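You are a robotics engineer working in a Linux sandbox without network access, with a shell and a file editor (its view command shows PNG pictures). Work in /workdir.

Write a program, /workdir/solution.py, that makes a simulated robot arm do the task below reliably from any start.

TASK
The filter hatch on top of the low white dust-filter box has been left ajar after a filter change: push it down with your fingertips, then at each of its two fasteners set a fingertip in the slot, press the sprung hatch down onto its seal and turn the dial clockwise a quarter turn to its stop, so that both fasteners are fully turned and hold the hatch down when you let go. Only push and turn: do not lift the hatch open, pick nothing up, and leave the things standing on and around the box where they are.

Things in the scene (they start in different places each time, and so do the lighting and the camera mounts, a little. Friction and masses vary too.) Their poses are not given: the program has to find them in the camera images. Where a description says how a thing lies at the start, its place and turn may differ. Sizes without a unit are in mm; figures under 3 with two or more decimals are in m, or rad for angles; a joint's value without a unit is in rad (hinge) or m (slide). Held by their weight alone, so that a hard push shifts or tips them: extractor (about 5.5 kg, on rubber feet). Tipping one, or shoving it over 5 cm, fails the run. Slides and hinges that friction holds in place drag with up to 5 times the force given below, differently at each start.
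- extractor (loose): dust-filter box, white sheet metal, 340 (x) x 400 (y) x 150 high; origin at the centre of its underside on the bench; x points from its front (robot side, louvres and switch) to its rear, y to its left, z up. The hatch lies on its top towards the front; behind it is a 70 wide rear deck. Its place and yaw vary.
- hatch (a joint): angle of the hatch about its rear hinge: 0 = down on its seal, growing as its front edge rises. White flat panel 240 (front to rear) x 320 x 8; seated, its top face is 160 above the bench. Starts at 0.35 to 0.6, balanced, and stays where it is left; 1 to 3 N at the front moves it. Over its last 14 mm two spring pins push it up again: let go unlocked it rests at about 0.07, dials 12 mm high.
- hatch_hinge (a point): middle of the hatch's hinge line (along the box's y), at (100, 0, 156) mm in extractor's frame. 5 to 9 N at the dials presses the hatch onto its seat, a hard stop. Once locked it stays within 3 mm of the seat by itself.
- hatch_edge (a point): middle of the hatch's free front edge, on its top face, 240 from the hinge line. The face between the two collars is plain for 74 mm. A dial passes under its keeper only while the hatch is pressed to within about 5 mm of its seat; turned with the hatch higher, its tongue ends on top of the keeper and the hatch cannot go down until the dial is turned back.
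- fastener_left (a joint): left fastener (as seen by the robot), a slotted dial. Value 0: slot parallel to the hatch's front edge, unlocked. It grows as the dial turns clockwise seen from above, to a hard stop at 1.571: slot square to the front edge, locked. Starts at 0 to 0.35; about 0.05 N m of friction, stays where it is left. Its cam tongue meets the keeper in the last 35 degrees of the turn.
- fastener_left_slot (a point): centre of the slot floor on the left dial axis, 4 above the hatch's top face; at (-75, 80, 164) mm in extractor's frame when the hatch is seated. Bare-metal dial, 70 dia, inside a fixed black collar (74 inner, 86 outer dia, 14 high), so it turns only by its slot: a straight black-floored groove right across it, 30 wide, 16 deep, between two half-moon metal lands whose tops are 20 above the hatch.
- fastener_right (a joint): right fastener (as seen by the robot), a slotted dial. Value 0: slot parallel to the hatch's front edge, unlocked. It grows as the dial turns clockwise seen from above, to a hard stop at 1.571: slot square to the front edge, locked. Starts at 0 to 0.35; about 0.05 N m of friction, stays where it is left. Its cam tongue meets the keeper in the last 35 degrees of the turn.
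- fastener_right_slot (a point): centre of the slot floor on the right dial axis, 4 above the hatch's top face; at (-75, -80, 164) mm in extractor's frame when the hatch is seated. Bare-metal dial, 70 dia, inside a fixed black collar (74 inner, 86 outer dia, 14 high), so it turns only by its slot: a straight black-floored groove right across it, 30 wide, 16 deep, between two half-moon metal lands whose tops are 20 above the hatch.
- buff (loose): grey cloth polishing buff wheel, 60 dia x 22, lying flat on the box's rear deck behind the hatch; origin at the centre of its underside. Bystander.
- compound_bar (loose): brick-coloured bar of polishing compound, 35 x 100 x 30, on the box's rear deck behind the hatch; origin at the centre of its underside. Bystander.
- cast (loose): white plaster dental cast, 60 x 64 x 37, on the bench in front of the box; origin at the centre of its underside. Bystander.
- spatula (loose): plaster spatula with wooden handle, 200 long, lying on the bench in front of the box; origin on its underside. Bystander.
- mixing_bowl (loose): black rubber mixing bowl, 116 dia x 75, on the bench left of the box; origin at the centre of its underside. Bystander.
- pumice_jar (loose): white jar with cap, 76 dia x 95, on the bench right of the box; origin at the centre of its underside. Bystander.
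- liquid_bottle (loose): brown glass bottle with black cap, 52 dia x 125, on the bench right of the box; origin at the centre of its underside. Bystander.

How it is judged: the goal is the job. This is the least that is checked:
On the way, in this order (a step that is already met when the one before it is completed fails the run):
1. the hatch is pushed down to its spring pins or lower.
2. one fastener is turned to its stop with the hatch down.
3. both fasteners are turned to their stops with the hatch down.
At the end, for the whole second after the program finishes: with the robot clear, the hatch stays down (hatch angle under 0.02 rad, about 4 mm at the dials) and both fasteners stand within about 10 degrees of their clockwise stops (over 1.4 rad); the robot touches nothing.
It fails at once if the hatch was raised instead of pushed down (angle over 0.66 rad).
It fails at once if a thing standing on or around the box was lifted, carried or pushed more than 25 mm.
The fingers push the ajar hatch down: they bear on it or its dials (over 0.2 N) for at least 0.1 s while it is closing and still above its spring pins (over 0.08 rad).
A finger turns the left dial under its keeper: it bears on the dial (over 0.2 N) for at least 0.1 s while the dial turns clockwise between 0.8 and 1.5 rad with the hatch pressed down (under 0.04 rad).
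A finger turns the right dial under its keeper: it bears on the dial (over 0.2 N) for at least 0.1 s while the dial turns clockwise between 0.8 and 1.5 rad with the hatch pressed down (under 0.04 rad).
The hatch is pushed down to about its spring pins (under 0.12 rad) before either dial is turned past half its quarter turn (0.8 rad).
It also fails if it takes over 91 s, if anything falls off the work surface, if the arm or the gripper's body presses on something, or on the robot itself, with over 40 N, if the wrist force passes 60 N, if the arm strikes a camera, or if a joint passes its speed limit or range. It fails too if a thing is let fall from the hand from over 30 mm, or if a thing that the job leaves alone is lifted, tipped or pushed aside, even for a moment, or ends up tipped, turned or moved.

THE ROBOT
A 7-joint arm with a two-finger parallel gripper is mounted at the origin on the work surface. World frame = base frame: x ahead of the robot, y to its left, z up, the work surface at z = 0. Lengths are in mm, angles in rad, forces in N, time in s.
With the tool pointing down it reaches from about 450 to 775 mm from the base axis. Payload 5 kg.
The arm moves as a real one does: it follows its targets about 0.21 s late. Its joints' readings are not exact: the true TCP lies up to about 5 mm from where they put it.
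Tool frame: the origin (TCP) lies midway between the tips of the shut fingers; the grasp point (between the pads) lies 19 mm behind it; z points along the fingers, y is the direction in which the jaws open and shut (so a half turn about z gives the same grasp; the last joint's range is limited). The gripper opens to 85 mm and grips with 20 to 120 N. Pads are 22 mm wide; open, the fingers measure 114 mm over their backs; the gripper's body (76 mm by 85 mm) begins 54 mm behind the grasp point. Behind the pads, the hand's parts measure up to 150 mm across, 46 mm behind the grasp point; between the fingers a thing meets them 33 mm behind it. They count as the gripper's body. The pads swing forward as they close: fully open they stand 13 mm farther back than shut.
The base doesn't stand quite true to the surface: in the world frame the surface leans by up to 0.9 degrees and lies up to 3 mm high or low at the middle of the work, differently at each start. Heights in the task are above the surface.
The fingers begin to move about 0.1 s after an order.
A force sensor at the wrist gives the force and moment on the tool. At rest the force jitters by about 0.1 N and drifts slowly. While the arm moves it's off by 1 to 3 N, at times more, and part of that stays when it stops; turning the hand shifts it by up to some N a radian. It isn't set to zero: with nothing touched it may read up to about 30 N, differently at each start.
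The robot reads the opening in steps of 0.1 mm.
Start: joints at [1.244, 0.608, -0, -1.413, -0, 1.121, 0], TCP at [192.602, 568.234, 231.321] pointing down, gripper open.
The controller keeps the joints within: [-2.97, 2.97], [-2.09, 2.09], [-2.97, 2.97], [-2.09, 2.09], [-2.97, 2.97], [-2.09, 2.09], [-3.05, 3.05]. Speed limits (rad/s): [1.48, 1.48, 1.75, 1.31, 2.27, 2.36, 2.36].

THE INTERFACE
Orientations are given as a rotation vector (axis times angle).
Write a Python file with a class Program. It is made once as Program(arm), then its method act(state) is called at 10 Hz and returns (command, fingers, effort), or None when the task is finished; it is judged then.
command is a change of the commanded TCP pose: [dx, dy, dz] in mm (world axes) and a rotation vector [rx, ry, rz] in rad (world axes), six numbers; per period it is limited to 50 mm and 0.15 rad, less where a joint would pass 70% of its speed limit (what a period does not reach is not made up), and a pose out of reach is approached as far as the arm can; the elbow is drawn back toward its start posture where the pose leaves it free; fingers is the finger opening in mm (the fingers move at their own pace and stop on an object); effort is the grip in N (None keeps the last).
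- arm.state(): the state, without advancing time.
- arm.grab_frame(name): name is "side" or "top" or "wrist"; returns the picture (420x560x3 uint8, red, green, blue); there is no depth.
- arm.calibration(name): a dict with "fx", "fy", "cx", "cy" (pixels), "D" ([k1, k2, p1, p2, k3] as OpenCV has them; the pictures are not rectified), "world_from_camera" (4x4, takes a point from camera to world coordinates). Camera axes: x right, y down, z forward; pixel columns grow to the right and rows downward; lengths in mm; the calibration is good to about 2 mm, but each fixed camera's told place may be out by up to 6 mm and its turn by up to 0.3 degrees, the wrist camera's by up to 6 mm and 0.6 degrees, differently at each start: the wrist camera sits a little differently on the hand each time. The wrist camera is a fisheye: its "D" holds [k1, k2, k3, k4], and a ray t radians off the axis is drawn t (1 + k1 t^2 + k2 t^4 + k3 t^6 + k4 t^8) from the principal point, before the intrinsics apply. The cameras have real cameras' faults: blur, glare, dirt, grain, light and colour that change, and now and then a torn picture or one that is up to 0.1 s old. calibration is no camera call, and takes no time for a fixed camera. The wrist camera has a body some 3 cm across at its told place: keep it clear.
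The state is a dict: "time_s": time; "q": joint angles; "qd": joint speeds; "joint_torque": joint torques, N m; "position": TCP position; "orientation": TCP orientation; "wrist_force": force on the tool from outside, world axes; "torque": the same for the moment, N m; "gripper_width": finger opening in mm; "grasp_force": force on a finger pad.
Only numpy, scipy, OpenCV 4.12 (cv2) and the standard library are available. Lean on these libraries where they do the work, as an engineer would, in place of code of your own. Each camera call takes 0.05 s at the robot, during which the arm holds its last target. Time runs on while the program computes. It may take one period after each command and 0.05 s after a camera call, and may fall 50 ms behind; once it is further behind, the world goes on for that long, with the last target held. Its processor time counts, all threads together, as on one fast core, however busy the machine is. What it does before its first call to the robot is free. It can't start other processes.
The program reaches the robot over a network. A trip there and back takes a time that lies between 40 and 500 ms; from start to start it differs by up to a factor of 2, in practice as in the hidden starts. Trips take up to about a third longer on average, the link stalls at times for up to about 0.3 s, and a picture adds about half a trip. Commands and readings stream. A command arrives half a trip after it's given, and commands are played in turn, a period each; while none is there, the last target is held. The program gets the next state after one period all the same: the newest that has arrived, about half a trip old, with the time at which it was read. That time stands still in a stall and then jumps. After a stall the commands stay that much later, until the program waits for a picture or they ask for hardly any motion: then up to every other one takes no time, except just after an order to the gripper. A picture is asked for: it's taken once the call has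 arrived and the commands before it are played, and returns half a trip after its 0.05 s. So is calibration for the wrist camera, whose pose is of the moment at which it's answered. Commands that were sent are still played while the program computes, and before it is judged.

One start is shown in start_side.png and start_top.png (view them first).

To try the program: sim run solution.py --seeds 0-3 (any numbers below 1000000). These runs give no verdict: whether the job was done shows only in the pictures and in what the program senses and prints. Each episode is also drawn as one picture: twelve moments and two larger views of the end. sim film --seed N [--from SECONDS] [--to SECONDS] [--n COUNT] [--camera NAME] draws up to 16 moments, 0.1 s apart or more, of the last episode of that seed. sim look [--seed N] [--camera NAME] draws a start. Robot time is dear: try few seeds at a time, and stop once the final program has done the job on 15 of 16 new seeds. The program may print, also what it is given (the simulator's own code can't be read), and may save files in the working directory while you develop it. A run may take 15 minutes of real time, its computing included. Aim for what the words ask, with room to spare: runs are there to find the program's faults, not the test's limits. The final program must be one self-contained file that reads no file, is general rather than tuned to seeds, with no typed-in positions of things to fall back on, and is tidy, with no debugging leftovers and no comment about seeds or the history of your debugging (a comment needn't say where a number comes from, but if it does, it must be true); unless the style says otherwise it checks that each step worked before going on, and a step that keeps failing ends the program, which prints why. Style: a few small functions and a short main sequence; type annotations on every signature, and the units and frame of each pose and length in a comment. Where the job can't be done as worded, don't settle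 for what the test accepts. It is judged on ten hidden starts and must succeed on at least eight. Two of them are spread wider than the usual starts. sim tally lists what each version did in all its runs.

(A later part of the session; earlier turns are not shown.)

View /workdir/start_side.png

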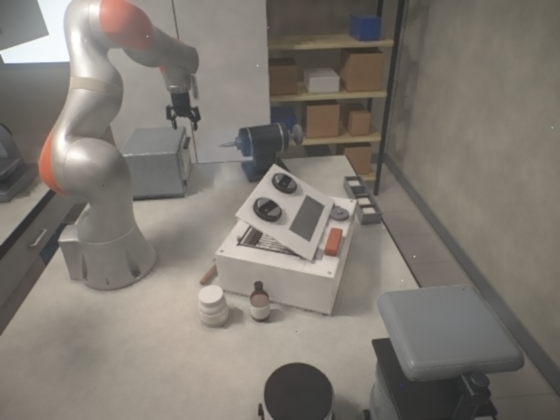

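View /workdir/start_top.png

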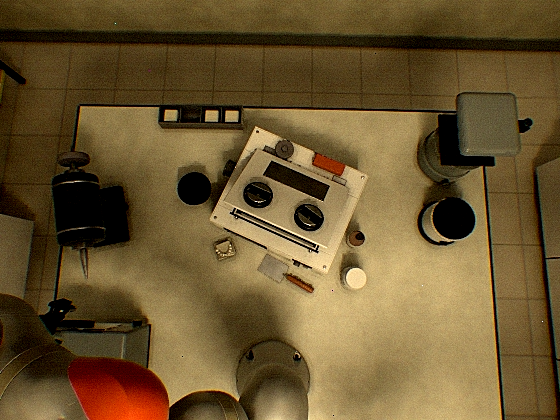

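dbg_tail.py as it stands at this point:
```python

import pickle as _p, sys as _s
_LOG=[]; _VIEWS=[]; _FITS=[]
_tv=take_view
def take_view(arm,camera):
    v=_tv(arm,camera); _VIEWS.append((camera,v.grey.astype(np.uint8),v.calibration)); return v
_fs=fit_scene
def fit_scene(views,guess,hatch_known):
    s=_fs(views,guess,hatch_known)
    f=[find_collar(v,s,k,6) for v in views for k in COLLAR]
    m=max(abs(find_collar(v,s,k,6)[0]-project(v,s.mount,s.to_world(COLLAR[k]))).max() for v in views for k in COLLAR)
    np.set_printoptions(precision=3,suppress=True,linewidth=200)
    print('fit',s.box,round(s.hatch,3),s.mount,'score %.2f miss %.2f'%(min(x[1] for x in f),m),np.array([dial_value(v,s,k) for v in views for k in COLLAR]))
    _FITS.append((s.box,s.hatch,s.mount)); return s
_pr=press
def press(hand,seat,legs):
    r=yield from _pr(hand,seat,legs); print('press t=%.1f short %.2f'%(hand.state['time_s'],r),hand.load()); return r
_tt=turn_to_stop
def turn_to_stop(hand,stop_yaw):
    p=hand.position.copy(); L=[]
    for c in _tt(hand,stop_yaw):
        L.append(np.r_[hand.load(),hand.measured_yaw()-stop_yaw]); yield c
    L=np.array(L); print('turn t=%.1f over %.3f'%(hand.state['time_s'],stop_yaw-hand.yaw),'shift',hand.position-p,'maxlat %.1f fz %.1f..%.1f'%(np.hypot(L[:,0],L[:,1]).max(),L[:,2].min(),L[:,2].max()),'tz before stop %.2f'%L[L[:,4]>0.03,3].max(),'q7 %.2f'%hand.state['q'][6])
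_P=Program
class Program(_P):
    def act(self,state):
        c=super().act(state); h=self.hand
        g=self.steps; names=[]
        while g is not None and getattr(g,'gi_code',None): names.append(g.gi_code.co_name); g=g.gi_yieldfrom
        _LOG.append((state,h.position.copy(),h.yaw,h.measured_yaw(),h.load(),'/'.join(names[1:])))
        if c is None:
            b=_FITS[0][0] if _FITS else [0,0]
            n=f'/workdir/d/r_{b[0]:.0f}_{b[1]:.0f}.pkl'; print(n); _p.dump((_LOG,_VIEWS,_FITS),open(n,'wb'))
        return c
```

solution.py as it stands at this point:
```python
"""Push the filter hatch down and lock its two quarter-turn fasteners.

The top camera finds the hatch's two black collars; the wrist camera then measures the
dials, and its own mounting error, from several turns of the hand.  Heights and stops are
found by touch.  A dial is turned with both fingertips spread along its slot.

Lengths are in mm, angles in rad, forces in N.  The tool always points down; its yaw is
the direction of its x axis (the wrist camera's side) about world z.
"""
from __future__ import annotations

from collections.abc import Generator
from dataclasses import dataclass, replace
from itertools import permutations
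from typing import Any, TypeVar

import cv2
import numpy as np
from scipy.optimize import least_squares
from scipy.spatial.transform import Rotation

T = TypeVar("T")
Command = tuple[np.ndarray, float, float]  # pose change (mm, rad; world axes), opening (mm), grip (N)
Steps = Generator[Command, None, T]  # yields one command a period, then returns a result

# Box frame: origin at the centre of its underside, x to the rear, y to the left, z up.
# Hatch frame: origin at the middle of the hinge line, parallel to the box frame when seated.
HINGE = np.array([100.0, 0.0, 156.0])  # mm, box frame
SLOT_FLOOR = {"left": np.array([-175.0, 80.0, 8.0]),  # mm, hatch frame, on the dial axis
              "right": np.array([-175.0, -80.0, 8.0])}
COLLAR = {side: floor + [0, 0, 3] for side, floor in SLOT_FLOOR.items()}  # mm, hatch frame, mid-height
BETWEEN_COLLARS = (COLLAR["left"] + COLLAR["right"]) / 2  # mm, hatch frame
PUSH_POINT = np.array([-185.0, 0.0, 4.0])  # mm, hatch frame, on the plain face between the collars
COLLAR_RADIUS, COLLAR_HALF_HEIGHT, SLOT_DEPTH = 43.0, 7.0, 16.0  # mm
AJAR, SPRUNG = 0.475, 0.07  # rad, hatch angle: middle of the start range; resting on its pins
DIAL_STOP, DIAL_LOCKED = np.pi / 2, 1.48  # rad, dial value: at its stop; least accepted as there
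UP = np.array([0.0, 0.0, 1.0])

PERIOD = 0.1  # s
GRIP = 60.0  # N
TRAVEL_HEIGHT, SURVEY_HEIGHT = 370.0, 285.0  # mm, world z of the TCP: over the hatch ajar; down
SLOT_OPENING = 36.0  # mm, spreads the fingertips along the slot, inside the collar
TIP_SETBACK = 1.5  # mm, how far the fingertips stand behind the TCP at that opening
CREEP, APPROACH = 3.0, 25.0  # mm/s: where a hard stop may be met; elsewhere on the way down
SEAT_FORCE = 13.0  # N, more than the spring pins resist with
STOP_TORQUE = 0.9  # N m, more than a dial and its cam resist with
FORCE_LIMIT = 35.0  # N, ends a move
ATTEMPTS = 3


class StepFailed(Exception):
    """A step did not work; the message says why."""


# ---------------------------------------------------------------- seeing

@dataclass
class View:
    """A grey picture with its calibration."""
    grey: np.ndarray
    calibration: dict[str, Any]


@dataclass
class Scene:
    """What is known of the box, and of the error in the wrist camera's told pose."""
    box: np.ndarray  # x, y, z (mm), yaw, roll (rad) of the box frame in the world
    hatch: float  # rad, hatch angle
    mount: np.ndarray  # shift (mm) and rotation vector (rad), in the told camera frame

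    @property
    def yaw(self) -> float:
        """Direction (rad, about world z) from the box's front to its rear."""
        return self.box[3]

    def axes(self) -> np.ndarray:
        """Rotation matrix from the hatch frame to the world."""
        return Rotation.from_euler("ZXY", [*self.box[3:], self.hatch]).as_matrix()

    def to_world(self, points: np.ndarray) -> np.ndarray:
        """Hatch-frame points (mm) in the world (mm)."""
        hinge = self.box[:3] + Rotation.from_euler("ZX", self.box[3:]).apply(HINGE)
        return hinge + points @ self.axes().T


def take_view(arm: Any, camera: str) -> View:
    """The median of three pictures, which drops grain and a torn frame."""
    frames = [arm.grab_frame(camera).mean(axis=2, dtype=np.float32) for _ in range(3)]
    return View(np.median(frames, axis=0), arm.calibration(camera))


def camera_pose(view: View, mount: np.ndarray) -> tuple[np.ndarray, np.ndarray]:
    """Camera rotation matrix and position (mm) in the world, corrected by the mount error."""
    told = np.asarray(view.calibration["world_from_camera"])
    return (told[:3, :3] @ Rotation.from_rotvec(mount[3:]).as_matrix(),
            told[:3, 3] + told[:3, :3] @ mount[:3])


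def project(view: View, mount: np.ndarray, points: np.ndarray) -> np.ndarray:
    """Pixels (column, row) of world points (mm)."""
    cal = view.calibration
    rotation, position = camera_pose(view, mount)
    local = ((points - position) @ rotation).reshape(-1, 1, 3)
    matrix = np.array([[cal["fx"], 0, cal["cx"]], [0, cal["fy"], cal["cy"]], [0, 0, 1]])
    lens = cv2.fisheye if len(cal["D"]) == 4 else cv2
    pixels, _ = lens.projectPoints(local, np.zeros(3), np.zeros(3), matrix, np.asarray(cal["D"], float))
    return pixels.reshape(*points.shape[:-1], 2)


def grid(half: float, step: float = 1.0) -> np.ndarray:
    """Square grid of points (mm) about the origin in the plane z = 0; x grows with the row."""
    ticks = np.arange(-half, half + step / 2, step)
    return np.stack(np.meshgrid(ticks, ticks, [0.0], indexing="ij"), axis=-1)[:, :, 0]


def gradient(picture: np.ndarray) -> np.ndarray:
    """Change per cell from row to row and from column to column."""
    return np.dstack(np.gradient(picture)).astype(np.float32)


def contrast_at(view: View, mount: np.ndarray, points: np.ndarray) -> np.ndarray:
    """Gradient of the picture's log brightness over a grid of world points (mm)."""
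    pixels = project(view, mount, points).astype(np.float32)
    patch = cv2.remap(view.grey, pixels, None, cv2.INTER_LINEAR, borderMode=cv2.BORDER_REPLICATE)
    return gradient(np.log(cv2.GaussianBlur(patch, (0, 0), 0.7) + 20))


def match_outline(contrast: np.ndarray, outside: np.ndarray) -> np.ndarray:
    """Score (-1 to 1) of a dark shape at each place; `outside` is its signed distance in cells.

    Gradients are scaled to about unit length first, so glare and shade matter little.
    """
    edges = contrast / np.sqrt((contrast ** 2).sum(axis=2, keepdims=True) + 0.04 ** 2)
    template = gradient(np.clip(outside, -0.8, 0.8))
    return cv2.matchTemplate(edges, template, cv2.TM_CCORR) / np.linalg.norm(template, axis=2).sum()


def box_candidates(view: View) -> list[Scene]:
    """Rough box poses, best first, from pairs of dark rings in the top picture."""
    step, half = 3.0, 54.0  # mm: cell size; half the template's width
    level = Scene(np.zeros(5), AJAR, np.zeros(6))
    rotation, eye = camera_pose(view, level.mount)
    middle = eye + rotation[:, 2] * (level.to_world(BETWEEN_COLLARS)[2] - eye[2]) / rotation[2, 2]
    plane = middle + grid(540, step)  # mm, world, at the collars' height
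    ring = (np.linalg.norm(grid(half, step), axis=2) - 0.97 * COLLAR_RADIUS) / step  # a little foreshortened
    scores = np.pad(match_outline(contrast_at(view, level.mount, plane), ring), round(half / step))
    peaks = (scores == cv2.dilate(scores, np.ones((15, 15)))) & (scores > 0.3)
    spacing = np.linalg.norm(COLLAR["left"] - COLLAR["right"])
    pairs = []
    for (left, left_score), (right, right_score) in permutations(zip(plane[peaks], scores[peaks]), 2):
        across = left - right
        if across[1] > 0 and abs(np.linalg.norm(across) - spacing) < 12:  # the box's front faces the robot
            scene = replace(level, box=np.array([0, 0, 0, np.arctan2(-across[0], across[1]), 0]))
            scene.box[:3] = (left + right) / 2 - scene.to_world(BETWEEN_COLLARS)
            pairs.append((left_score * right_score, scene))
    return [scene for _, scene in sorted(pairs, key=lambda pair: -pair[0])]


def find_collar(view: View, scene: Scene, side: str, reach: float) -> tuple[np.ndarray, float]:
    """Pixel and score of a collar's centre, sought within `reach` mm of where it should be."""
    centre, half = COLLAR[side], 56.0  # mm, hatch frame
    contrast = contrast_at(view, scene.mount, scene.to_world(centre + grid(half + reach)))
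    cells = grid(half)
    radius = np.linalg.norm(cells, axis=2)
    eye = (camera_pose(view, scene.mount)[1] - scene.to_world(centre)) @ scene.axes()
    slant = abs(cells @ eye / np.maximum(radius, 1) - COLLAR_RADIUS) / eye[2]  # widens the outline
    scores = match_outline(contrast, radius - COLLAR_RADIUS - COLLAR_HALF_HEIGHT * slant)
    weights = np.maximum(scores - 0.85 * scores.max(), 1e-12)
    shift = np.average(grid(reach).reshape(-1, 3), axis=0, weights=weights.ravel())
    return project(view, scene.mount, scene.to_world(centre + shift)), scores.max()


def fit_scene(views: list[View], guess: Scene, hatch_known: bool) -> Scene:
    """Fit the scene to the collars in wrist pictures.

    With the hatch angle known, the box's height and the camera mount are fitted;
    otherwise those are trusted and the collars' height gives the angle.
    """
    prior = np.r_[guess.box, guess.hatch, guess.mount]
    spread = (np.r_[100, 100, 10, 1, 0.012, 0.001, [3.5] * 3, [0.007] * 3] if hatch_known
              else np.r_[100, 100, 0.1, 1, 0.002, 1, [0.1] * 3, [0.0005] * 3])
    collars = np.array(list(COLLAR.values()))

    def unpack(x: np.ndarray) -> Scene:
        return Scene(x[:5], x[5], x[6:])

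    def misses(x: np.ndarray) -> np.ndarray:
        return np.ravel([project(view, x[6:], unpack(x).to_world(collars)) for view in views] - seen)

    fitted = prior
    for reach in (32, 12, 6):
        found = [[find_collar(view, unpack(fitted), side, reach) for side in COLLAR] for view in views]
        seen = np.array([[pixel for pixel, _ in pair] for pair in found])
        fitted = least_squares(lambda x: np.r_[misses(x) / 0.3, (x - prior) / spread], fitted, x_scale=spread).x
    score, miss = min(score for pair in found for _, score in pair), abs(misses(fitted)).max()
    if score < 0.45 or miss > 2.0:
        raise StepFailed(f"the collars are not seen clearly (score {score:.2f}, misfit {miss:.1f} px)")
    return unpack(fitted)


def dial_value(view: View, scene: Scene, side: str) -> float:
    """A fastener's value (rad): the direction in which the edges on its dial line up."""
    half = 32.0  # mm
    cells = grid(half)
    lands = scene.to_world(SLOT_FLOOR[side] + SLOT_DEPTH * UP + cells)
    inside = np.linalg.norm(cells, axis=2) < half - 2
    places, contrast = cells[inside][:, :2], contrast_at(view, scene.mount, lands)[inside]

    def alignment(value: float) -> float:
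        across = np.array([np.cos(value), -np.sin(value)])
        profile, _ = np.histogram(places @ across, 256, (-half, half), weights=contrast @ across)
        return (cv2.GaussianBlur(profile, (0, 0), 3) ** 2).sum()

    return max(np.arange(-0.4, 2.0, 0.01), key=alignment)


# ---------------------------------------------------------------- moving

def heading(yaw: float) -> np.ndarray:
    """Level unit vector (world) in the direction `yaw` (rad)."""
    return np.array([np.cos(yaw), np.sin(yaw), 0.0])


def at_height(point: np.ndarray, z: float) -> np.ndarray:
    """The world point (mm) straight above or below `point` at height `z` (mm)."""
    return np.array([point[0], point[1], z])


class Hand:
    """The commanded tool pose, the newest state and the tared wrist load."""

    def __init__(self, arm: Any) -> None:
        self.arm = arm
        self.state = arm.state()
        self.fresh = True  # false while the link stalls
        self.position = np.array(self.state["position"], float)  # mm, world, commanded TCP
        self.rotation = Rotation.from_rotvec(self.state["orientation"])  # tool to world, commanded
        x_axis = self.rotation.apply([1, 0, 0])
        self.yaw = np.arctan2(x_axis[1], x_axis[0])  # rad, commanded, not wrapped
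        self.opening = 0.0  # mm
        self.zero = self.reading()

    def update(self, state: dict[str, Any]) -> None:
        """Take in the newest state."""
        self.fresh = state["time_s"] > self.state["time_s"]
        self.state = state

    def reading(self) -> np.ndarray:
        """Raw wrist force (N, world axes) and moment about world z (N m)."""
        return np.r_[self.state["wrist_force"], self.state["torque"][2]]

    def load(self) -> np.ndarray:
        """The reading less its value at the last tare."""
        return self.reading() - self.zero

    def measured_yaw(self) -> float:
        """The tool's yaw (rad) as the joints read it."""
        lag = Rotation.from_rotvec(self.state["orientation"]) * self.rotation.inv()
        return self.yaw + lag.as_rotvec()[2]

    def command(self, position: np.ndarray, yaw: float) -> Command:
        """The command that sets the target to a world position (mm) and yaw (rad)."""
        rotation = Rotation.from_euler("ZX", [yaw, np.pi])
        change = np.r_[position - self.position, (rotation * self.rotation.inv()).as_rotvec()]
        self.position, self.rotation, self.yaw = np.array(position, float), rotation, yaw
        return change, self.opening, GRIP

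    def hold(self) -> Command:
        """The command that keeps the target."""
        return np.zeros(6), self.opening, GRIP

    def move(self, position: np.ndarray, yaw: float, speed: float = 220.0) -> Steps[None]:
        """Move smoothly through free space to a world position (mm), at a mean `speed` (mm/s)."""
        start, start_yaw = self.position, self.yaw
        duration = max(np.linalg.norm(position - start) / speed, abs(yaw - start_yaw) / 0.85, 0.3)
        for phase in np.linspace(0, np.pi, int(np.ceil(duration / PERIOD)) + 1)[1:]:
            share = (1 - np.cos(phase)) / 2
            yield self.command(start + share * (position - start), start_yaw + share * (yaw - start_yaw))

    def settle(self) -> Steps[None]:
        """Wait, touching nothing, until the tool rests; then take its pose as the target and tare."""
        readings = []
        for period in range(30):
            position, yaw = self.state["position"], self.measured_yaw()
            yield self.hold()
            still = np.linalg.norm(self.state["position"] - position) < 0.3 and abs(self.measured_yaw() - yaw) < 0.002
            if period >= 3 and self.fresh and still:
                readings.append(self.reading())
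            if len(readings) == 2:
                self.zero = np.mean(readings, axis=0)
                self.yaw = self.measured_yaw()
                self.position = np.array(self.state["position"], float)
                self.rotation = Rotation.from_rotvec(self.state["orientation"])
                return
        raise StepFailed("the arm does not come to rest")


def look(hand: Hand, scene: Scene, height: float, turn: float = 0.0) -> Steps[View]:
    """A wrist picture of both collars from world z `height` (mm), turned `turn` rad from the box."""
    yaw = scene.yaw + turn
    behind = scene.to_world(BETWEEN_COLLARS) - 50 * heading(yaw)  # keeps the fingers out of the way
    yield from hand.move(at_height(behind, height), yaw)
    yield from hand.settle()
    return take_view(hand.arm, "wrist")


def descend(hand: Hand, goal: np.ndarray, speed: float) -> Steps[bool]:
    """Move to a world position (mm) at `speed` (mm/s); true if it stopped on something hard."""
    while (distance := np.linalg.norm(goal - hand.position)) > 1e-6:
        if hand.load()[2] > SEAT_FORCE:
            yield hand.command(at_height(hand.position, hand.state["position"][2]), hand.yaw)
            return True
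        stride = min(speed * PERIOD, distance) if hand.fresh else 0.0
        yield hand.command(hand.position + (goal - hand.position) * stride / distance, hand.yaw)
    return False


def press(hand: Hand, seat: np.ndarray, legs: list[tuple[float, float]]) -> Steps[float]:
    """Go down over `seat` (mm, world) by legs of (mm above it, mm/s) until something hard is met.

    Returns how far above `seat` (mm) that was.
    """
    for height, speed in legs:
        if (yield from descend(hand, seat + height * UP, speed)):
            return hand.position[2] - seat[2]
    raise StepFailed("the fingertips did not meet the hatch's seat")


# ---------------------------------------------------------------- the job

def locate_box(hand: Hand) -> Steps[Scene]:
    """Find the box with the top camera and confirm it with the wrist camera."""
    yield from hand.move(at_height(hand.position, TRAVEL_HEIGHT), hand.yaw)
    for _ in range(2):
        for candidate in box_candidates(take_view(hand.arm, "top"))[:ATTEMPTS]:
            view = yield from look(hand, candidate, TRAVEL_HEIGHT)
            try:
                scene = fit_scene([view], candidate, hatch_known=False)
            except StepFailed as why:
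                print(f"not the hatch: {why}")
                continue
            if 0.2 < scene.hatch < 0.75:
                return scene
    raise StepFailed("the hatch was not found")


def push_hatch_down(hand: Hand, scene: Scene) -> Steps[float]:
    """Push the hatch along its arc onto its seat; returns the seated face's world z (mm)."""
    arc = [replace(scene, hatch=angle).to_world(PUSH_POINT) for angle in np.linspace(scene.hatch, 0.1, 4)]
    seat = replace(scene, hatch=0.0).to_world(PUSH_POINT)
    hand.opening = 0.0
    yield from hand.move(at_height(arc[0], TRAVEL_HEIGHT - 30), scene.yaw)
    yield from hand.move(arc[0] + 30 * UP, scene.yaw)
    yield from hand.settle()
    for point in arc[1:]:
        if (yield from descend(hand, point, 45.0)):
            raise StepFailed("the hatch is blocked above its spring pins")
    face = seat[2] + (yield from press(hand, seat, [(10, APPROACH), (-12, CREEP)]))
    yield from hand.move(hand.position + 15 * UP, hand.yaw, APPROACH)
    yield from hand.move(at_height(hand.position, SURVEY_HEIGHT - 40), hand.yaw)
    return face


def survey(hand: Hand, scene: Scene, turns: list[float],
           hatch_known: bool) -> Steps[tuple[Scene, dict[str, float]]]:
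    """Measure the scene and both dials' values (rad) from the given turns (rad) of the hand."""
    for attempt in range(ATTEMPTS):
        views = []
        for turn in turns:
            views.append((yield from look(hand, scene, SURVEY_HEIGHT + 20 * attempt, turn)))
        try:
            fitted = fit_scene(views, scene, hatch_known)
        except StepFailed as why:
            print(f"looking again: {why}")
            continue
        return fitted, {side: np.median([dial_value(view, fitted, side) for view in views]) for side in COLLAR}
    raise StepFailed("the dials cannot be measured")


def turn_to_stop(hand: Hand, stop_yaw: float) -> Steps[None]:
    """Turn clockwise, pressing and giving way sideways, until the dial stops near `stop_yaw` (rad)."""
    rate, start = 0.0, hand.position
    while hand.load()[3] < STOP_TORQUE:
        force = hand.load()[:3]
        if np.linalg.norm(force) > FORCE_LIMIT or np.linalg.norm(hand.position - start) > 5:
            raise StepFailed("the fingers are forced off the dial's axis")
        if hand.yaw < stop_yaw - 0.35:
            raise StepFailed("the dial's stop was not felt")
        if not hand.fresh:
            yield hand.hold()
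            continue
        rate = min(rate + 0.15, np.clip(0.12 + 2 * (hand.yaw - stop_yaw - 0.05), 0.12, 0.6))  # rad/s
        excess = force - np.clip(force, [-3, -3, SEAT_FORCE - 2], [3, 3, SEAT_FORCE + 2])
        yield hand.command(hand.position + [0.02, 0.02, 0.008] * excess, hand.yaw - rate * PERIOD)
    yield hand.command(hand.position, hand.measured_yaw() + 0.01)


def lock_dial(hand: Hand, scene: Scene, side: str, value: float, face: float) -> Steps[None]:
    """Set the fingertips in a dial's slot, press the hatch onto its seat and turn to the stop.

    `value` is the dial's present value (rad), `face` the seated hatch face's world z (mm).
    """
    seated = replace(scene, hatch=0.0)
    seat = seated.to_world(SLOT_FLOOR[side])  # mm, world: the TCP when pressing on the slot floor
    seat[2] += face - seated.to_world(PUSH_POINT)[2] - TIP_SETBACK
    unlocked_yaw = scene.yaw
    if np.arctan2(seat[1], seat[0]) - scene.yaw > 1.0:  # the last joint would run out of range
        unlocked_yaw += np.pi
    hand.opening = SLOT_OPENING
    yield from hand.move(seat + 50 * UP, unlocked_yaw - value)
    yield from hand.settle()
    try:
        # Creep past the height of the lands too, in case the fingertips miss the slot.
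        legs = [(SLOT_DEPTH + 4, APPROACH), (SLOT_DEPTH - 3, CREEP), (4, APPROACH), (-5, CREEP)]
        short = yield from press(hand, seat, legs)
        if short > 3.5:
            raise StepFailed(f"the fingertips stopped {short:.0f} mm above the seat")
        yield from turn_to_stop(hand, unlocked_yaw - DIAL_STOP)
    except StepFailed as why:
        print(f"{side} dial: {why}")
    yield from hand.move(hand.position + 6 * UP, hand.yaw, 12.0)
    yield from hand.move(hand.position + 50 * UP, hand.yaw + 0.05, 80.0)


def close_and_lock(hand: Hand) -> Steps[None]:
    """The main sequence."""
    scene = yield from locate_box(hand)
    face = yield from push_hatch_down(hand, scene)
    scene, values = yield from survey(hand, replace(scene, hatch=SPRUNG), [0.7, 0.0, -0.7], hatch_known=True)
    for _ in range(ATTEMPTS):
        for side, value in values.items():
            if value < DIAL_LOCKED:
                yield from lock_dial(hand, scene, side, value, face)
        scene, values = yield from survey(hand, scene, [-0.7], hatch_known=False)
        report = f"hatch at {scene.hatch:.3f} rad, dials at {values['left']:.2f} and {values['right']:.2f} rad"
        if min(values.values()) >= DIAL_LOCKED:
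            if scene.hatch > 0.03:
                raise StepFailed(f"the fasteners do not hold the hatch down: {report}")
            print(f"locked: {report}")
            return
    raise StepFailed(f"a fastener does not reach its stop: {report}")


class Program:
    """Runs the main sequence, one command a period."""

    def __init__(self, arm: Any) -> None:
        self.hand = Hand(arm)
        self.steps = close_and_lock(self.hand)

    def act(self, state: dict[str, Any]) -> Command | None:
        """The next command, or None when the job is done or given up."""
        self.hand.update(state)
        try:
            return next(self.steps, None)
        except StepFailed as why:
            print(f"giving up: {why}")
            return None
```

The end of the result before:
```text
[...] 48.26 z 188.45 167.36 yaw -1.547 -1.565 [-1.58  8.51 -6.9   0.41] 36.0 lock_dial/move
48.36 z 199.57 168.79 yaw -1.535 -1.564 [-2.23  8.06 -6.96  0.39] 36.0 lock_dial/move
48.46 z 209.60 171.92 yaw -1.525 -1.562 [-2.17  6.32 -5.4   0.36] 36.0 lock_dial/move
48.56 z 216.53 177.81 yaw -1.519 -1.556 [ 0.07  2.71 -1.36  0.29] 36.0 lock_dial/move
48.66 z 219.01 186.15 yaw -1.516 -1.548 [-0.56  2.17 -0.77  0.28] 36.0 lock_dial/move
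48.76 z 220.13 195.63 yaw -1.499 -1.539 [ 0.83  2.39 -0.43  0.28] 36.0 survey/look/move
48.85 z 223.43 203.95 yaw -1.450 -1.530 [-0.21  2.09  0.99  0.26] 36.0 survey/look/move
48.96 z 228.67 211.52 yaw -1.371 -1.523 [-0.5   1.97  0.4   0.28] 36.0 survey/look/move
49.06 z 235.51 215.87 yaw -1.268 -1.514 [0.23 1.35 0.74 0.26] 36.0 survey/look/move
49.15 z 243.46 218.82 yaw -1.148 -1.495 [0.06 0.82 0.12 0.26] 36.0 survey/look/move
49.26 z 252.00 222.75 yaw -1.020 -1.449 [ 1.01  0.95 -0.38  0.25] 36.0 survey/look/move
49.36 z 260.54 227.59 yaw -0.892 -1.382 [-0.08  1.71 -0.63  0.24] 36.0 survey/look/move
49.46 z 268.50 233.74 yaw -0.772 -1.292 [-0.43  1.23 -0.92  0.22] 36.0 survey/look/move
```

```bash
cd /workdir; python3 - <<'E'
s=open('solution.py').read()
def rep(a,b):
    global s
    assert s.count(a)==1,a
    s=s.replace(a,b)
rep("speed: float = 220.0","speed: float = 190.0")
rep("SEAT_FORCE = 13.0","SEAT_FORCE = 14.0")
rep('''            still = np.linalg.norm(self.state["position"] - position) < 0.3 and abs(self.measured_yaw() - yaw) < 0.002
            if period >= 3 and self.fresh and still:
''','''            moved, turned = np.linalg.norm(self.state["position"] - position), abs(self.measured_yaw() - yaw)
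            if period >= 3 and self.fresh and moved < 0.3 and turned < 0.002:
''')
rep('''        raise StepFailed("the arm does not come to rest")
''','''        raise StepFailed("the arm does not come to rest")

    def arrive(self, position: np.ndarray, yaw: float) -> Steps[None]:
        """Move to a world position (mm) and yaw (rad), come to rest and check that the tool is there."""
        for _ in range(ATTEMPTS):
            yield from self.move(position, yaw)
            yield from self.settle()
            if np.linalg.norm(self.position - position) < 2 and abs(self.yaw - yaw) < 0.02:
                return
        raise StepFailed(f"the arm cannot reach {position.round()}")
''')
rep('''    yield from hand.move(arc[0] + 30 * UP, scene.yaw)
    yield from hand.settle()
''','''    yield from hand.arrive(arc[0] + 30 * UP, scene.yaw)
''')
rep('''    face = seat[2] + (yield from press(hand, seat, [(10, APPROACH), (-12, CREEP)]))
''','''    short = yield from press(hand, seat, [(10, APPROACH), (-12, CREEP)])
    if short > 11:
        raise StepFailed(f"the hatch stopped {short:.0f} mm above its seat")
''')
rep("    return face\n","    return seat[2] + short\n")
rep('''    yield from hand.move(seat + 50 * UP, unlocked_yaw - value)
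    yield from hand.settle()
''','''    yield from hand.arrive(seat + 50 * UP, unlocked_yaw - value)
''')
rep('''    yield from hand.move(hand.position + 6 * UP, hand.yaw, 12.0)
    yield from hand.move(hand.position + 50 * UP, hand.yaw + 0.05, 80.0)
''','''    yield from leave_slot(hand)
''')
rep('''def lock_dial(''','''def leave_slot(hand: Hand) -> Steps[None]:
    """Ease off the slot's floor and draw the fingertips off its walls, then lift them out."""
    yield from hand.move(hand.position + 2 * UP, hand.yaw + 0.02)
    hand.opening = 0.0
    yield from hand.move(hand.position + 4 * UP, hand.yaw + 0.05, 7.0)
    yield from hand.move(hand.position + 50 * UP, hand.yaw, 80.0)


def lock_dial(''')
rep('''    scene, values = yield from survey(hand, replace(scene, hatch=SPRUNG), [0.7, 0.0, -0.7], hatch_known=True)
    for _ in range(ATTEMPTS):
''','''    scene = replace(scene, hatch=SPRUNG)
    for _ in range(ATTEMPTS):
        scene, values = yield from survey(hand, scene, [0.7, 0.0, -0.7], hatch_known=True)
''')
rep("scene.hatch > 0.03","scene.hatch > HELD")
rep("AJAR, SPRUNG = 0.475, 0.07  # rad, hatch angle: middle of the start range; resting on its pins","AJAR, SPRUNG, HELD = 0.475, 0.07, 0.02  # rad, hatch angle: mid start range; on its pins; most when locked")
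open('solution.py','w').write(s)
d=open('dbg_tail.py').read()
d=d.replace("_P=Program","""_ls=leave_slot
def leave_slot(hand):
    L=[]
    for c in _ls(hand):
        L.append(hand.load()); yield c
    L=np.array(L); print('leave fz %.1f..%.1f tzmax %.2f lat %.1f'%(L[:,2].min(),L[:,2].max(),L[:,3].max(),np.hypot(L[:,0],L[:,1]).max()))
_P=Program""")
open('dbg_tail.py','w').write(d)
E
cat solution.py dbg_tail.py | sed 's/scene.yaw > 1.0:/scene.yaw > 0.9:/' > dbg.py; time sim run dbg.py --seeds 19,11,41,37
```

```text
seed 19: ran (61.0 s, 0.59 s of it while the program computed)
  peaks (forces smoothed over 0.04 s; joint_speed as a share of its limit): {'wrist_N': 23.91, 'joint_speed': 0.51}
  printed:
    fit [594.35  -31.208  -0.     -0.788   0.   ] 0.431 [-0.  0. -0. -0. -0. -0.] score 0.85 miss 0.02 [0.25 0.28]
    press t=14.6 short 0.43 [-3.405  1.203 18.431 -0.009]
    fit [593.553 -30.495  -2.421  -0.784   0.001] 0.07 [ 1.186  0.468 -0.174 -0.002  0.001  0.   ] score 0.84 miss 0.39 [0.25 0.27 0.25 0.27 0.25 0.27]
    press t=33.9 short 1.40 [-5.45   1.819 17.445  0.044]
    turn t=38.6 over 0.135 shift [ 0.205 -0.003 -0.262] maxlat 6.4 fz 9.7..19.2 tz before stop 0.39 q7 -0.56
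    leave fz -1.6..16.2 tzmax 1.12 lat 9.7
    press t=49.2 short -0.25 [-4.469  1.228 17.921  0.071]
    turn t=54.8 over 0.219 shift [-0.636 -0.948 -0.144] maxlat 16.6 fz 9.5..20.5 tz before stop 0.13 q7 2.44
    leave fz -0.8..16.7 tzmax 2.32 lat 13.8
    fit [593.759 -30.429  -2.421  -0.786   0.001] 0.009 [ 1.186  0.468 -0.174 -0.002  0.001  0.   ] score 0.86 miss 0.49 [1.55 1.58]
    locked: hatch at 0.009 rad, dials at 1.55 and 1.58 rad
    /workdir/d/r_594_-31.pkl
seed 11: ran (56.97 s, 0.75 s of it while the program computed)
  peaks (forces smoothed over 0.04 s; joint_speed as a share of its limit): {'wrist_N': 22.8, 'joint_speed': 0.59}
  printed:
    fit [568.066  35.381  -0.     -0.559   0.   ] 0.345 [-0.  0. -0. -0. -0. -0.] score 0.90 miss 0.01 [0.33 0.03]
    press t=14.7 short -3.39 [-6.221  1.683 16.776 -0.01 ]
    fit [571.965  38.327  -8.911  -0.561  -0.   ] 0.07 [-2.819 -2.546 -1.863  0.003 -0.003 -0.001] score 0.83 miss 0.49 [0.32 0.02 0.32 0.03 0.32 0.03]
    press t=30.1 short 0.58 [-8.153  2.187 16.584  0.021]
    turn t=35.2 over 0.208 shift [-0.459  0.417 -0.186] maxlat 11.0 fz 9.2..16.8 tz before stop 0.15 q7 2.56
    leave fz -1.0..16.2 tzmax 1.59 lat 9.3
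    press t=45.3 short 0.36 [-4.858 -0.037 18.635 -0.015]
    turn t=51.0 over 0.208 shift [-0.203 -0.341  0.06 ] maxlat 9.0 fz 10.3..21.9 tz before stop 0.17 q7 2.28
    leave fz -1.9..16.7 tzmax 1.84 lat 10.2
    fit [571.84   38.046  -8.911  -0.561  -0.   ] 0.018 [-2.819 -2.546 -1.863  0.003 -0.003 -0.001] score 0.90 miss 0.03 [1.56 1.58]
    locked: hatch at 0.018 rad, dials at 1.56 and 1.58 rad
    /workdir/d/r_568_35.pkl
seed 41: ran (55.93 s, 0.65 s of it while the program computed)
  peaks (forces smoothed over 0.04 s; joint_speed as a share of its limit): {'wrist_N': 21.91, 'joint_speed': 0.6}
  printed:
    fit [628.961  36.079   0.      0.43    0.   ] 0.601 [-0. -0.  0.  0. -0. -0.] score 0.87 miss 0.15 [0.13 0.18]
    press t=14.2 short 1.58 [-2.285 -1.133 17.822  0.013]
    fit [628.526  36.326   1.932   0.428  -0.001] 0.07 [-1.021  2.357  0.917 -0.002 -0.002 -0.001] score 0.90 miss 0.19 [0.12 0.18 0.12 0.18 0.12 0.18]
    press t=29.4 short -0.37 [-5.368 -3.989 16.305 -0.08 ]
    turn t=34.8 over 0.207 shift [-0.343  0.178 -0.261] maxlat 8.2 fz 8.7..16.3 tz before stop 0.16 q7 1.45
    leave fz -1.1..11.6 tzmax 1.50 lat 6.3
    press t=44.6 short 1.61 [-5.223 -1.301 17.612 -0.103]
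    turn t=50.1 over 0.208 shift [-0.237 -0.044 -0.163] maxlat 11.0 fz 8.2..21.6 tz before stop 0.22 q7 1.20
    leave fz -1.0..12.4 tzmax 2.19 lat 8.7
    fit [628.562  36.463   1.932   0.429  -0.001] 0.01 [-1.021  2.357  0.917 -0.002 -0.002 -0.001] score 0.92 miss 0.17 [1.58 1.58]
    locked: hatch at 0.010 rad, dials at 1.58 and 1.58 rad
    /workdir/d/r_629_36.pkl
seed 37: ran (56.01 s, 0.68 s of it while the program computed)
  peaks (forces smoothed over 0.04 s; joint_speed as a share of its limit): {'wrist_N': 21.73, 'joint_speed': 0.61}
  printed:
    fit [551.958  70.283  -0.     -0.082   0.   ] 0.373 [-0.  0. -0. -0. -0. -0.] score 0.88 miss 0.17 [0.16 0.33]
    press t=14.2 short -2.42 [-7.161 -2.763 17.892  0.   ]
    fit [547.595  69.36  -10.976  -0.085   0.001] 0.07 [-0.282  0.296 -1.313  0.     0.     0.   ] score 0.83 miss 1.15 [0.16 0.34 0.16 0.34 0.16 0.34]
    press t=30.2 short -0.68 [-8.254 -1.673 16.998 -0.139]
    turn t=35.6 over 0.200 shift [-1.732  0.921 -0.166] maxlat 12.7 fz 9.0..18.5 tz before stop 0.13 q7 2.12
    leave fz -1.0..12.2 tzmax 1.69 lat 10.0
    press t=45.1 short 1.51 [-4.632 -0.725 18.108 -0.081]
    turn t=50.2 over 0.200 shift [-0.789  0.654  0.008] maxlat 11.1 fz 9.4..21.0 tz before stop 0.21 q7 1.77
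    leave fz -1.3..12.3 tzmax 1.80 lat 8.5
    fit [547.736  69.081 -10.976  -0.087   0.001] 0.013 [-0.282  0.296 -1.313  0.     0.     0.   ] score 0.81 miss 1.27 [1.57 1.58]
    locked: hatch at 0.013 rad, dials at 1.57 and 1.58 rad
    /workdir/d/r_552_70.pkl
seed 11 drawn, picture: /workdir/pics/film_12_11.png
seed 19 drawn, picture: /workdir/pics/film_12_19.png
seed 37 drawn, picture: /workdir/pics/film_12_37.png
seed 41 drawn, picture: /workdir/pics/film_12_41.png
4 run

real	3m1.479s
user	0m0.066s
sys	0m0.037s
```

```bash
cd /workdir; cat > ov.py <<'E'
from solution import *
import pickle,sys
np.set_printoptions(precision=2,suppress=True,linewidth=200)
rows=[]
for f in sys.argv[1:]:
    L,V,F=pickle.load(open(f,'rb'))
    W=[View(g.astype(np.float32),c) for n,g,c in V if n=='wrist']
    S=[Scene(*F[1])]*3+[Scene(*F[-1])]; row=[]
    for v,s in zip(W[1:4]+W[-1:],S):
        for k in COLLAR:
            px=project(v,s.mount,s.to_world(SLOT_FLOOR[k]+grid(55,.5))).astype(np.float32)
            p=cv2.cvtColor(cv2.remap(v.grey,px,None,cv2.INTER_CUBIC).clip(0,255).astype(np.uint8),cv2.COLOR_GRAY2BGR)
            cv2.circle(p,(110,110),1,(0,0,255),-1)
            a=np.linspace(0,6.28,30)
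            eye=(camera_pose(v,s.mount)[1]-s.to_world(SLOT_FLOOR[k]))@s.axes()
            for h in (-4,10):
                q=np.c_[43*np.cos(a),43*np.sin(a),h+0*a]; q=eye+(q-eye)*(eye[2]/(eye[2]-h))
                for x,y,_ in q: p[int(round(110+2*x))%221,int(round(110+2*y))%221]=(0,255,0)
            row.append(p[::-1,::-1]); c=find_collar(v,s,k,6); print(c[0]-project(v,s.mount,s.to_world(COLLAR[k])),end=' ')
    print(); rows.append(np.hstack(row))
    D=[(st['position'][2],l[2]) for st,p,y,my,l,n in L if n.startswith('lock_dial/press')]
    z=[a for a,b in D if b>2.5]; i=next(i for i in range(len(D)) if D[i][1]>14); print('gap',z[0]-D[i][0])
cv2.imwrite('m.png',np.vstack(rows))
E
python3 ov.py d/r_552_70.pkl d/r_568_35.pkl d/r_594_-31.pkl d/r_551_151.pkl d/r_629_36.pkl
```

View /workdir/m.png

```text
[-0.92 -0.16] [-0.08  0.16] [-1.15  0.25] [ 0.11 -0.08] [-0.39  0.93] [ 0.12 -0.13] [-0.38  1.27] [ 0.02 -0.21] 
gap 10.547066043697981
[-0.19  0.12] [0.34 0.45] [0.08 0.05] [0.48 0.06] [0.13 0.11] [ 0.35 -0.04] [0.03 0.02] [0.01 0.01] 
gap 11.166509442888469
[-0.13  0.13] [ 0.26 -0.06] [-0.03 -0.13] [ 0.39 -0.06] [-0.22 -0.25] [ 0.08 -0.09] [-0.12 -0.04] [ 0.22 -0.49] 
gap 11.543742960282714
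[-0.12  0.1 ] [-0.08  0.14] [-0.05  0.01] [ 0.06 -0.  ] [-0.03  0.19] [ 0.04 -0.06] [0.   0.37] [0.09 0.03] 
gap 11.329456418895688
[-0.2   0.04] [0.05 0.01] [ 0.18 -0.16] [-0.04 -0.  ] [0.03 0.06] [-0.05  0.13] [-0.16  0.04] [ 0.16 -0.  ] 
gap 11.530558262593871
```

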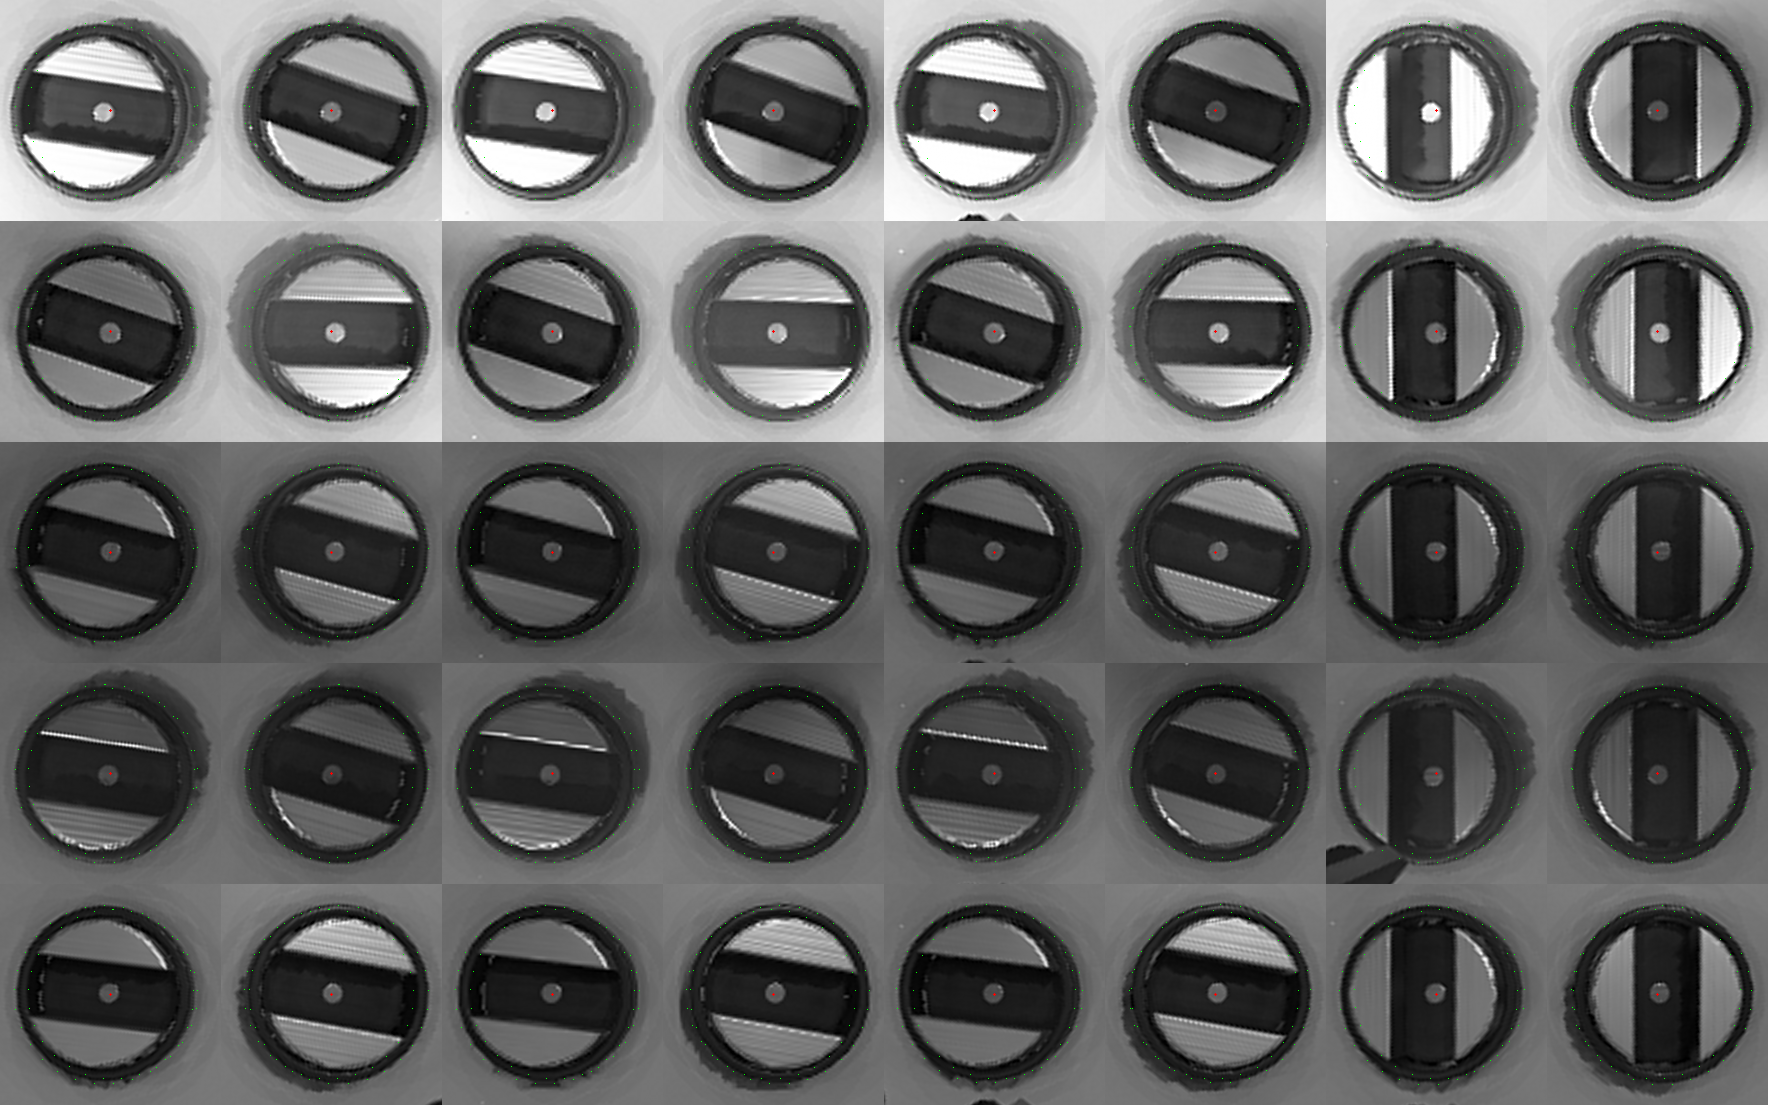

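```bash
cd /workdir; python3 - <<'E'
s=open('solution.py').read()
def rep(a,b):
    global s
    assert s.count(a)==1,a
    s=s.replace(a,b)
a=s.index('def find_collar'); b=s.index('def dial_value')
s=s[:a]+'''def peak_shift(scores: np.ndarray, step: float) -> np.ndarray:
    """Offset (mm) of a square score map's peak from the map's middle; cells are `step` mm."""
    weights = np.maximum(scores - 0.85 * scores.max(), 1e-12)
    places = grid((len(scores) - 1) / 2 * step, step)
    return np.average(places.reshape(-1, 3), axis=0, weights=weights.ravel())


def find_collar(view: View, scene: Scene, side: str, reach: float) -> np.ndarray:
    """A collar's offset (mm, hatch frame) from where it should be, sought within `reach` mm."""
    centre, half = COLLAR[side], 56.0  # mm, hatch frame
    contrast = contrast_at(view, scene.mount, scene.to_world(centre + grid(half + reach)))
    cells = grid(half)
    radius = np.linalg.norm(cells, axis=2)
    eye = (camera_pose(view, scene.mount)[1] - scene.to_world(centre)) @ scene.axes()
    slant = abs(cells @ eye / np.maximum(radius, 1) - COLLAR_RADIUS) / eye[2]  # widens the outline
    scores = match_outline(contrast, radius - COLLAR_RADIUS - COLLAR_HALF_HEIGHT * slant)
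    if scores.max() < 0.42:
        raise StepFailed(f"the {side} collar is not seen")
    return peak_shift(scores, 1.0)


def find_slot(view: View, scene: Scene, side: str, reach: float) -> np.ndarray:
    """Column, row and uncertainty (pixels) of a slot floor's centre, sought within `reach` mm.

    Shadows can shift the collar's outline, so the bright rivet on the axis is used if it shows.
    """
    step, half = 0.5, 8.0  # mm: cell size; half the template's width
    centre = SLOT_FLOOR[side] + find_collar(view, scene, side, reach)  # mm, hatch frame
    contrast = contrast_at(view, scene.mount, scene.to_world(centre + grid(half + 7, step)))
    scores = match_outline(contrast, (RIVET_RADIUS - np.linalg.norm(grid(half, step), axis=2)) / step)
    shift, uncertainty = (peak_shift(scores, step), 0.3) if scores.max() > 0.55 else (0.0, 2.0)
    return np.r_[project(view, scene.mount, scene.to_world(centre + shift)), uncertainty]


def fit_scene(views: list[View], guess: Scene, hatch_known: bool) -> Scene:
    """Fit the scene to the dials in wrist pictures.

    With the hatch angle known, the box's height and the camera mount are fitted;
    otherwise those are trusted and the dials' height gives the angle.
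    """
    prior = np.r_[guess.box, guess.hatch, guess.mount]
    spread = (np.r_[100, 100, 10, 1, 0.012, 0.001, [3.5] * 3, [0.007] * 3] if hatch_known
              else np.r_[100, 100, 0.1, 1, 0.002, 1, [0.1] * 3, [0.0005] * 3])
    floors = np.array(list(SLOT_FLOOR.values()))

    def unpack(x: np.ndarray) -> Scene:
        return Scene(x[:5], x[5], x[6:])

    def misses(x: np.ndarray, seen: np.ndarray) -> np.ndarray:
        expected = np.array([project(view, x[6:], unpack(x).to_world(floors)) for view in views])
        return np.r_[((expected - seen[..., :2]) / seen[..., 2:]).ravel(), (x - prior) / spread]

    fitted = prior
    for reach in (32, 12, 8):
        seen = np.array([[find_slot(view, unpack(fitted), side, reach) for side in SLOT_FLOOR] for view in views])
        fitted = least_squares(misses, fitted, x_scale=spread, args=(seen,)).x
    if abs(misses(fitted, seen)).max() > 6:
        raise StepFailed("the pictures of the dials disagree")
    return unpack(fitted)


'''+s[b:]
rep("COLLAR_RADIUS, COLLAR_HALF_HEIGHT, SLOT_DEPTH = 43.0, 7.0, 16.0  # mm","COLLAR_RADIUS, COLLAR_HALF_HEIGHT, RIVET_RADIUS, SLOT_DEPTH = 43.0, 7.0, 5.0, 16.0  # mm")
open('solution.py','w').write(s)
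d=open('dbg_tail.py').read()
a=d.index("    f=[find_collar"); b=d.index("    np.set_print")
d=d[:a]+"""    f=np.array([find_slot(v,s,k,8) for v in views for k in COLLAR])
    m=abs(f[:,:2]-np.array([project(v,s.mount,s.to_world(SLOT_FLOOR[k])) for v in views for k in COLLAR])).max()
"""+d[b:].replace("'score %.2f miss %.2f'%(min(x[1] for x in f),m)","'norivet %d miss %.2f'%((f[:,2]>1).sum(),m)")
open('dbg_tail.py','w').write(d)
E
cat > t4.py <<'E'
import solution
from solution import *
import pickle,glob
np.set_printoptions(precision=3,suppress=True,linewidth=200)
S=[]; mo=solution.match_outline
def m2(a,b):
    r=mo(a,b); S.append(r.max()); return r
solution.match_outline=m2
def rp(W,s):
    S.clear(); f=np.array([find_slot(v,s,k,8) for v in W for k in COLLAR])
    m=abs(f[:,:2]-np.array([project(v,s.mount,s.to_world(SLOT_FLOOR[k])) for v in W for k in COLLAR])).max()
    print('  ',s.box,'%.3f'%s.hatch,s.mount,'miss %.2f'%m,'collar %.2f rivet %.2f'%(min(S[::2]),min(S[1::2])))
for f in sorted(glob.glob('d/r_[1-9]*')):
    L,V,F=pickle.load(open(f,'rb')); print(f,F[1][0])
    W=[View(g.astype(np.float32),c) for n,g,c in V]
    s=fit_scene(W[1:2],box_candidates(W[0])[0],False); rp(W[1:2],s)
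    s=fit_scene(W[2:5],replace(s,hatch=.07),True); rp(W[2:5],s)
    s=fit_scene(W[-1:],s,False); rp(W[-1:],s)
E
python3 t4.py
```

```text
d/r_551_-23.pkl [556.635 -22.367   2.002  -0.567   0.002]
   [550.541 -22.393   0.     -0.567   0.   ] 0.591 [-0. -0.  0.  0. -0. -0.] miss 0.00 collar 0.87 rivet 0.90
   [556.02  -22.318   3.214  -0.567   0.001] 0.070 [-1.659 -1.69  -0.073  0.002 -0.001 -0.   ] miss 0.08 collar 0.85 rivet 0.92
   [556.142 -22.136   3.214  -0.568   0.001] 0.012 [-1.659 -1.69  -0.073  0.002 -0.001 -0.   ] miss 0.00 collar 0.81 rivet 0.94
d/r_551_151.pkl [551.833 147.869  -2.206   0.176   0.001]
   [549.687 150.959  -0.      0.177   0.   ] 0.439 [-0.  0. -0. -0. -0. -0.] miss 0.00 collar 0.87 rivet 0.89
   [551.194 148.151  -0.163   0.177   0.001] 0.070 [ 2.645 -1.016 -0.308  0.001  0.003  0.001] miss 0.06 collar 0.82 rivet 0.93
   [551.057 148.402  -0.163   0.178   0.001] 0.014 [ 2.645 -1.016 -0.308  0.001  0.003  0.001] miss 0.00 collar 0.75 rivet 0.93
d/r_552_70.pkl [547.595  69.36  -10.976  -0.085   0.001]
   [550.935  70.897  -0.     -0.084   0.   ] 0.391 [-0.  0. -0. -0. -0. -0.] miss 0.00 collar 0.83 rivet 0.91
   [546.67   70.549  -6.501  -0.084  -0.001] 0.070 [ 0.003  0.671 -0.637 -0.001 -0.    -0.   ] miss 0.08 collar 0.84 rivet 0.92
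   [546.723  70.711  -6.501  -0.082  -0.001] 0.013 [ 0.003  0.671 -0.637 -0.001 -0.    -0.   ] miss 0.00 collar 0.84 rivet 0.95
d/r_568_35.pkl [571.965  38.327  -8.911  -0.561  -0.   ]
   [567.648  35.43   -0.     -0.559   0.   ] 0.355 [-0.  0. -0. -0. -0. -0.] miss 0.00 collar 0.87 rivet 0.91
   [570.81   37.836  -6.208  -0.561  -0.001] 0.070 [-2.924 -2.521 -1.511  0.003 -0.003 -0.001] miss 0.06 collar 0.81 rivet 0.95
   [570.944  37.935  -6.208  -0.56   -0.001] 0.014 [-2.924 -2.521 -1.511  0.003 -0.003 -0.001] miss 0.00 collar 0.87 rivet 0.95
d/r_594_-31.pkl [593.553 -30.495  -2.421  -0.784   0.001]
   [594.169 -31.623  -0.     -0.783   0.   ] 0.437 [-0.  0. -0. -0. -0. -0.] miss 0.00 collar 0.85 rivet 0.93
   [593.456 -31.778  -0.238  -0.785   0.002] 0.070 [ 1.19   0.518  0.118 -0.001  0.002  0.   ] miss 0.11 collar 0.82 rivet 0.94
   [593.466 -31.8    -0.238  -0.785   0.002] 0.014 [ 1.19   0.518  0.118 -0.001  0.002  0.   ] miss 0.00 collar 0.84 rivet 0.95
d/r_629_36.pkl [628.526  36.326   1.932   0.428  -0.001]
   [629.035  36.002   0.      0.428   0.   ] 0.605 [-0. -0.  0.  0. -0. -0.] miss 0.00 collar 0.84 rivet 0.92
   [629.167  36.489   3.72    0.428  -0.   ] 0.070 [-1.122  2.61   1.217 -0.002 -0.002 -0.   ] miss 0.13 collar 0.86 rivet 0.95
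   [629.215  36.604   3.72    0.429  -0.   ] 0.012 [-1.122  2.61   1.217 -0.002 -0.002 -0.   ] miss 0.00 collar 0.89 rivet 0.96
```

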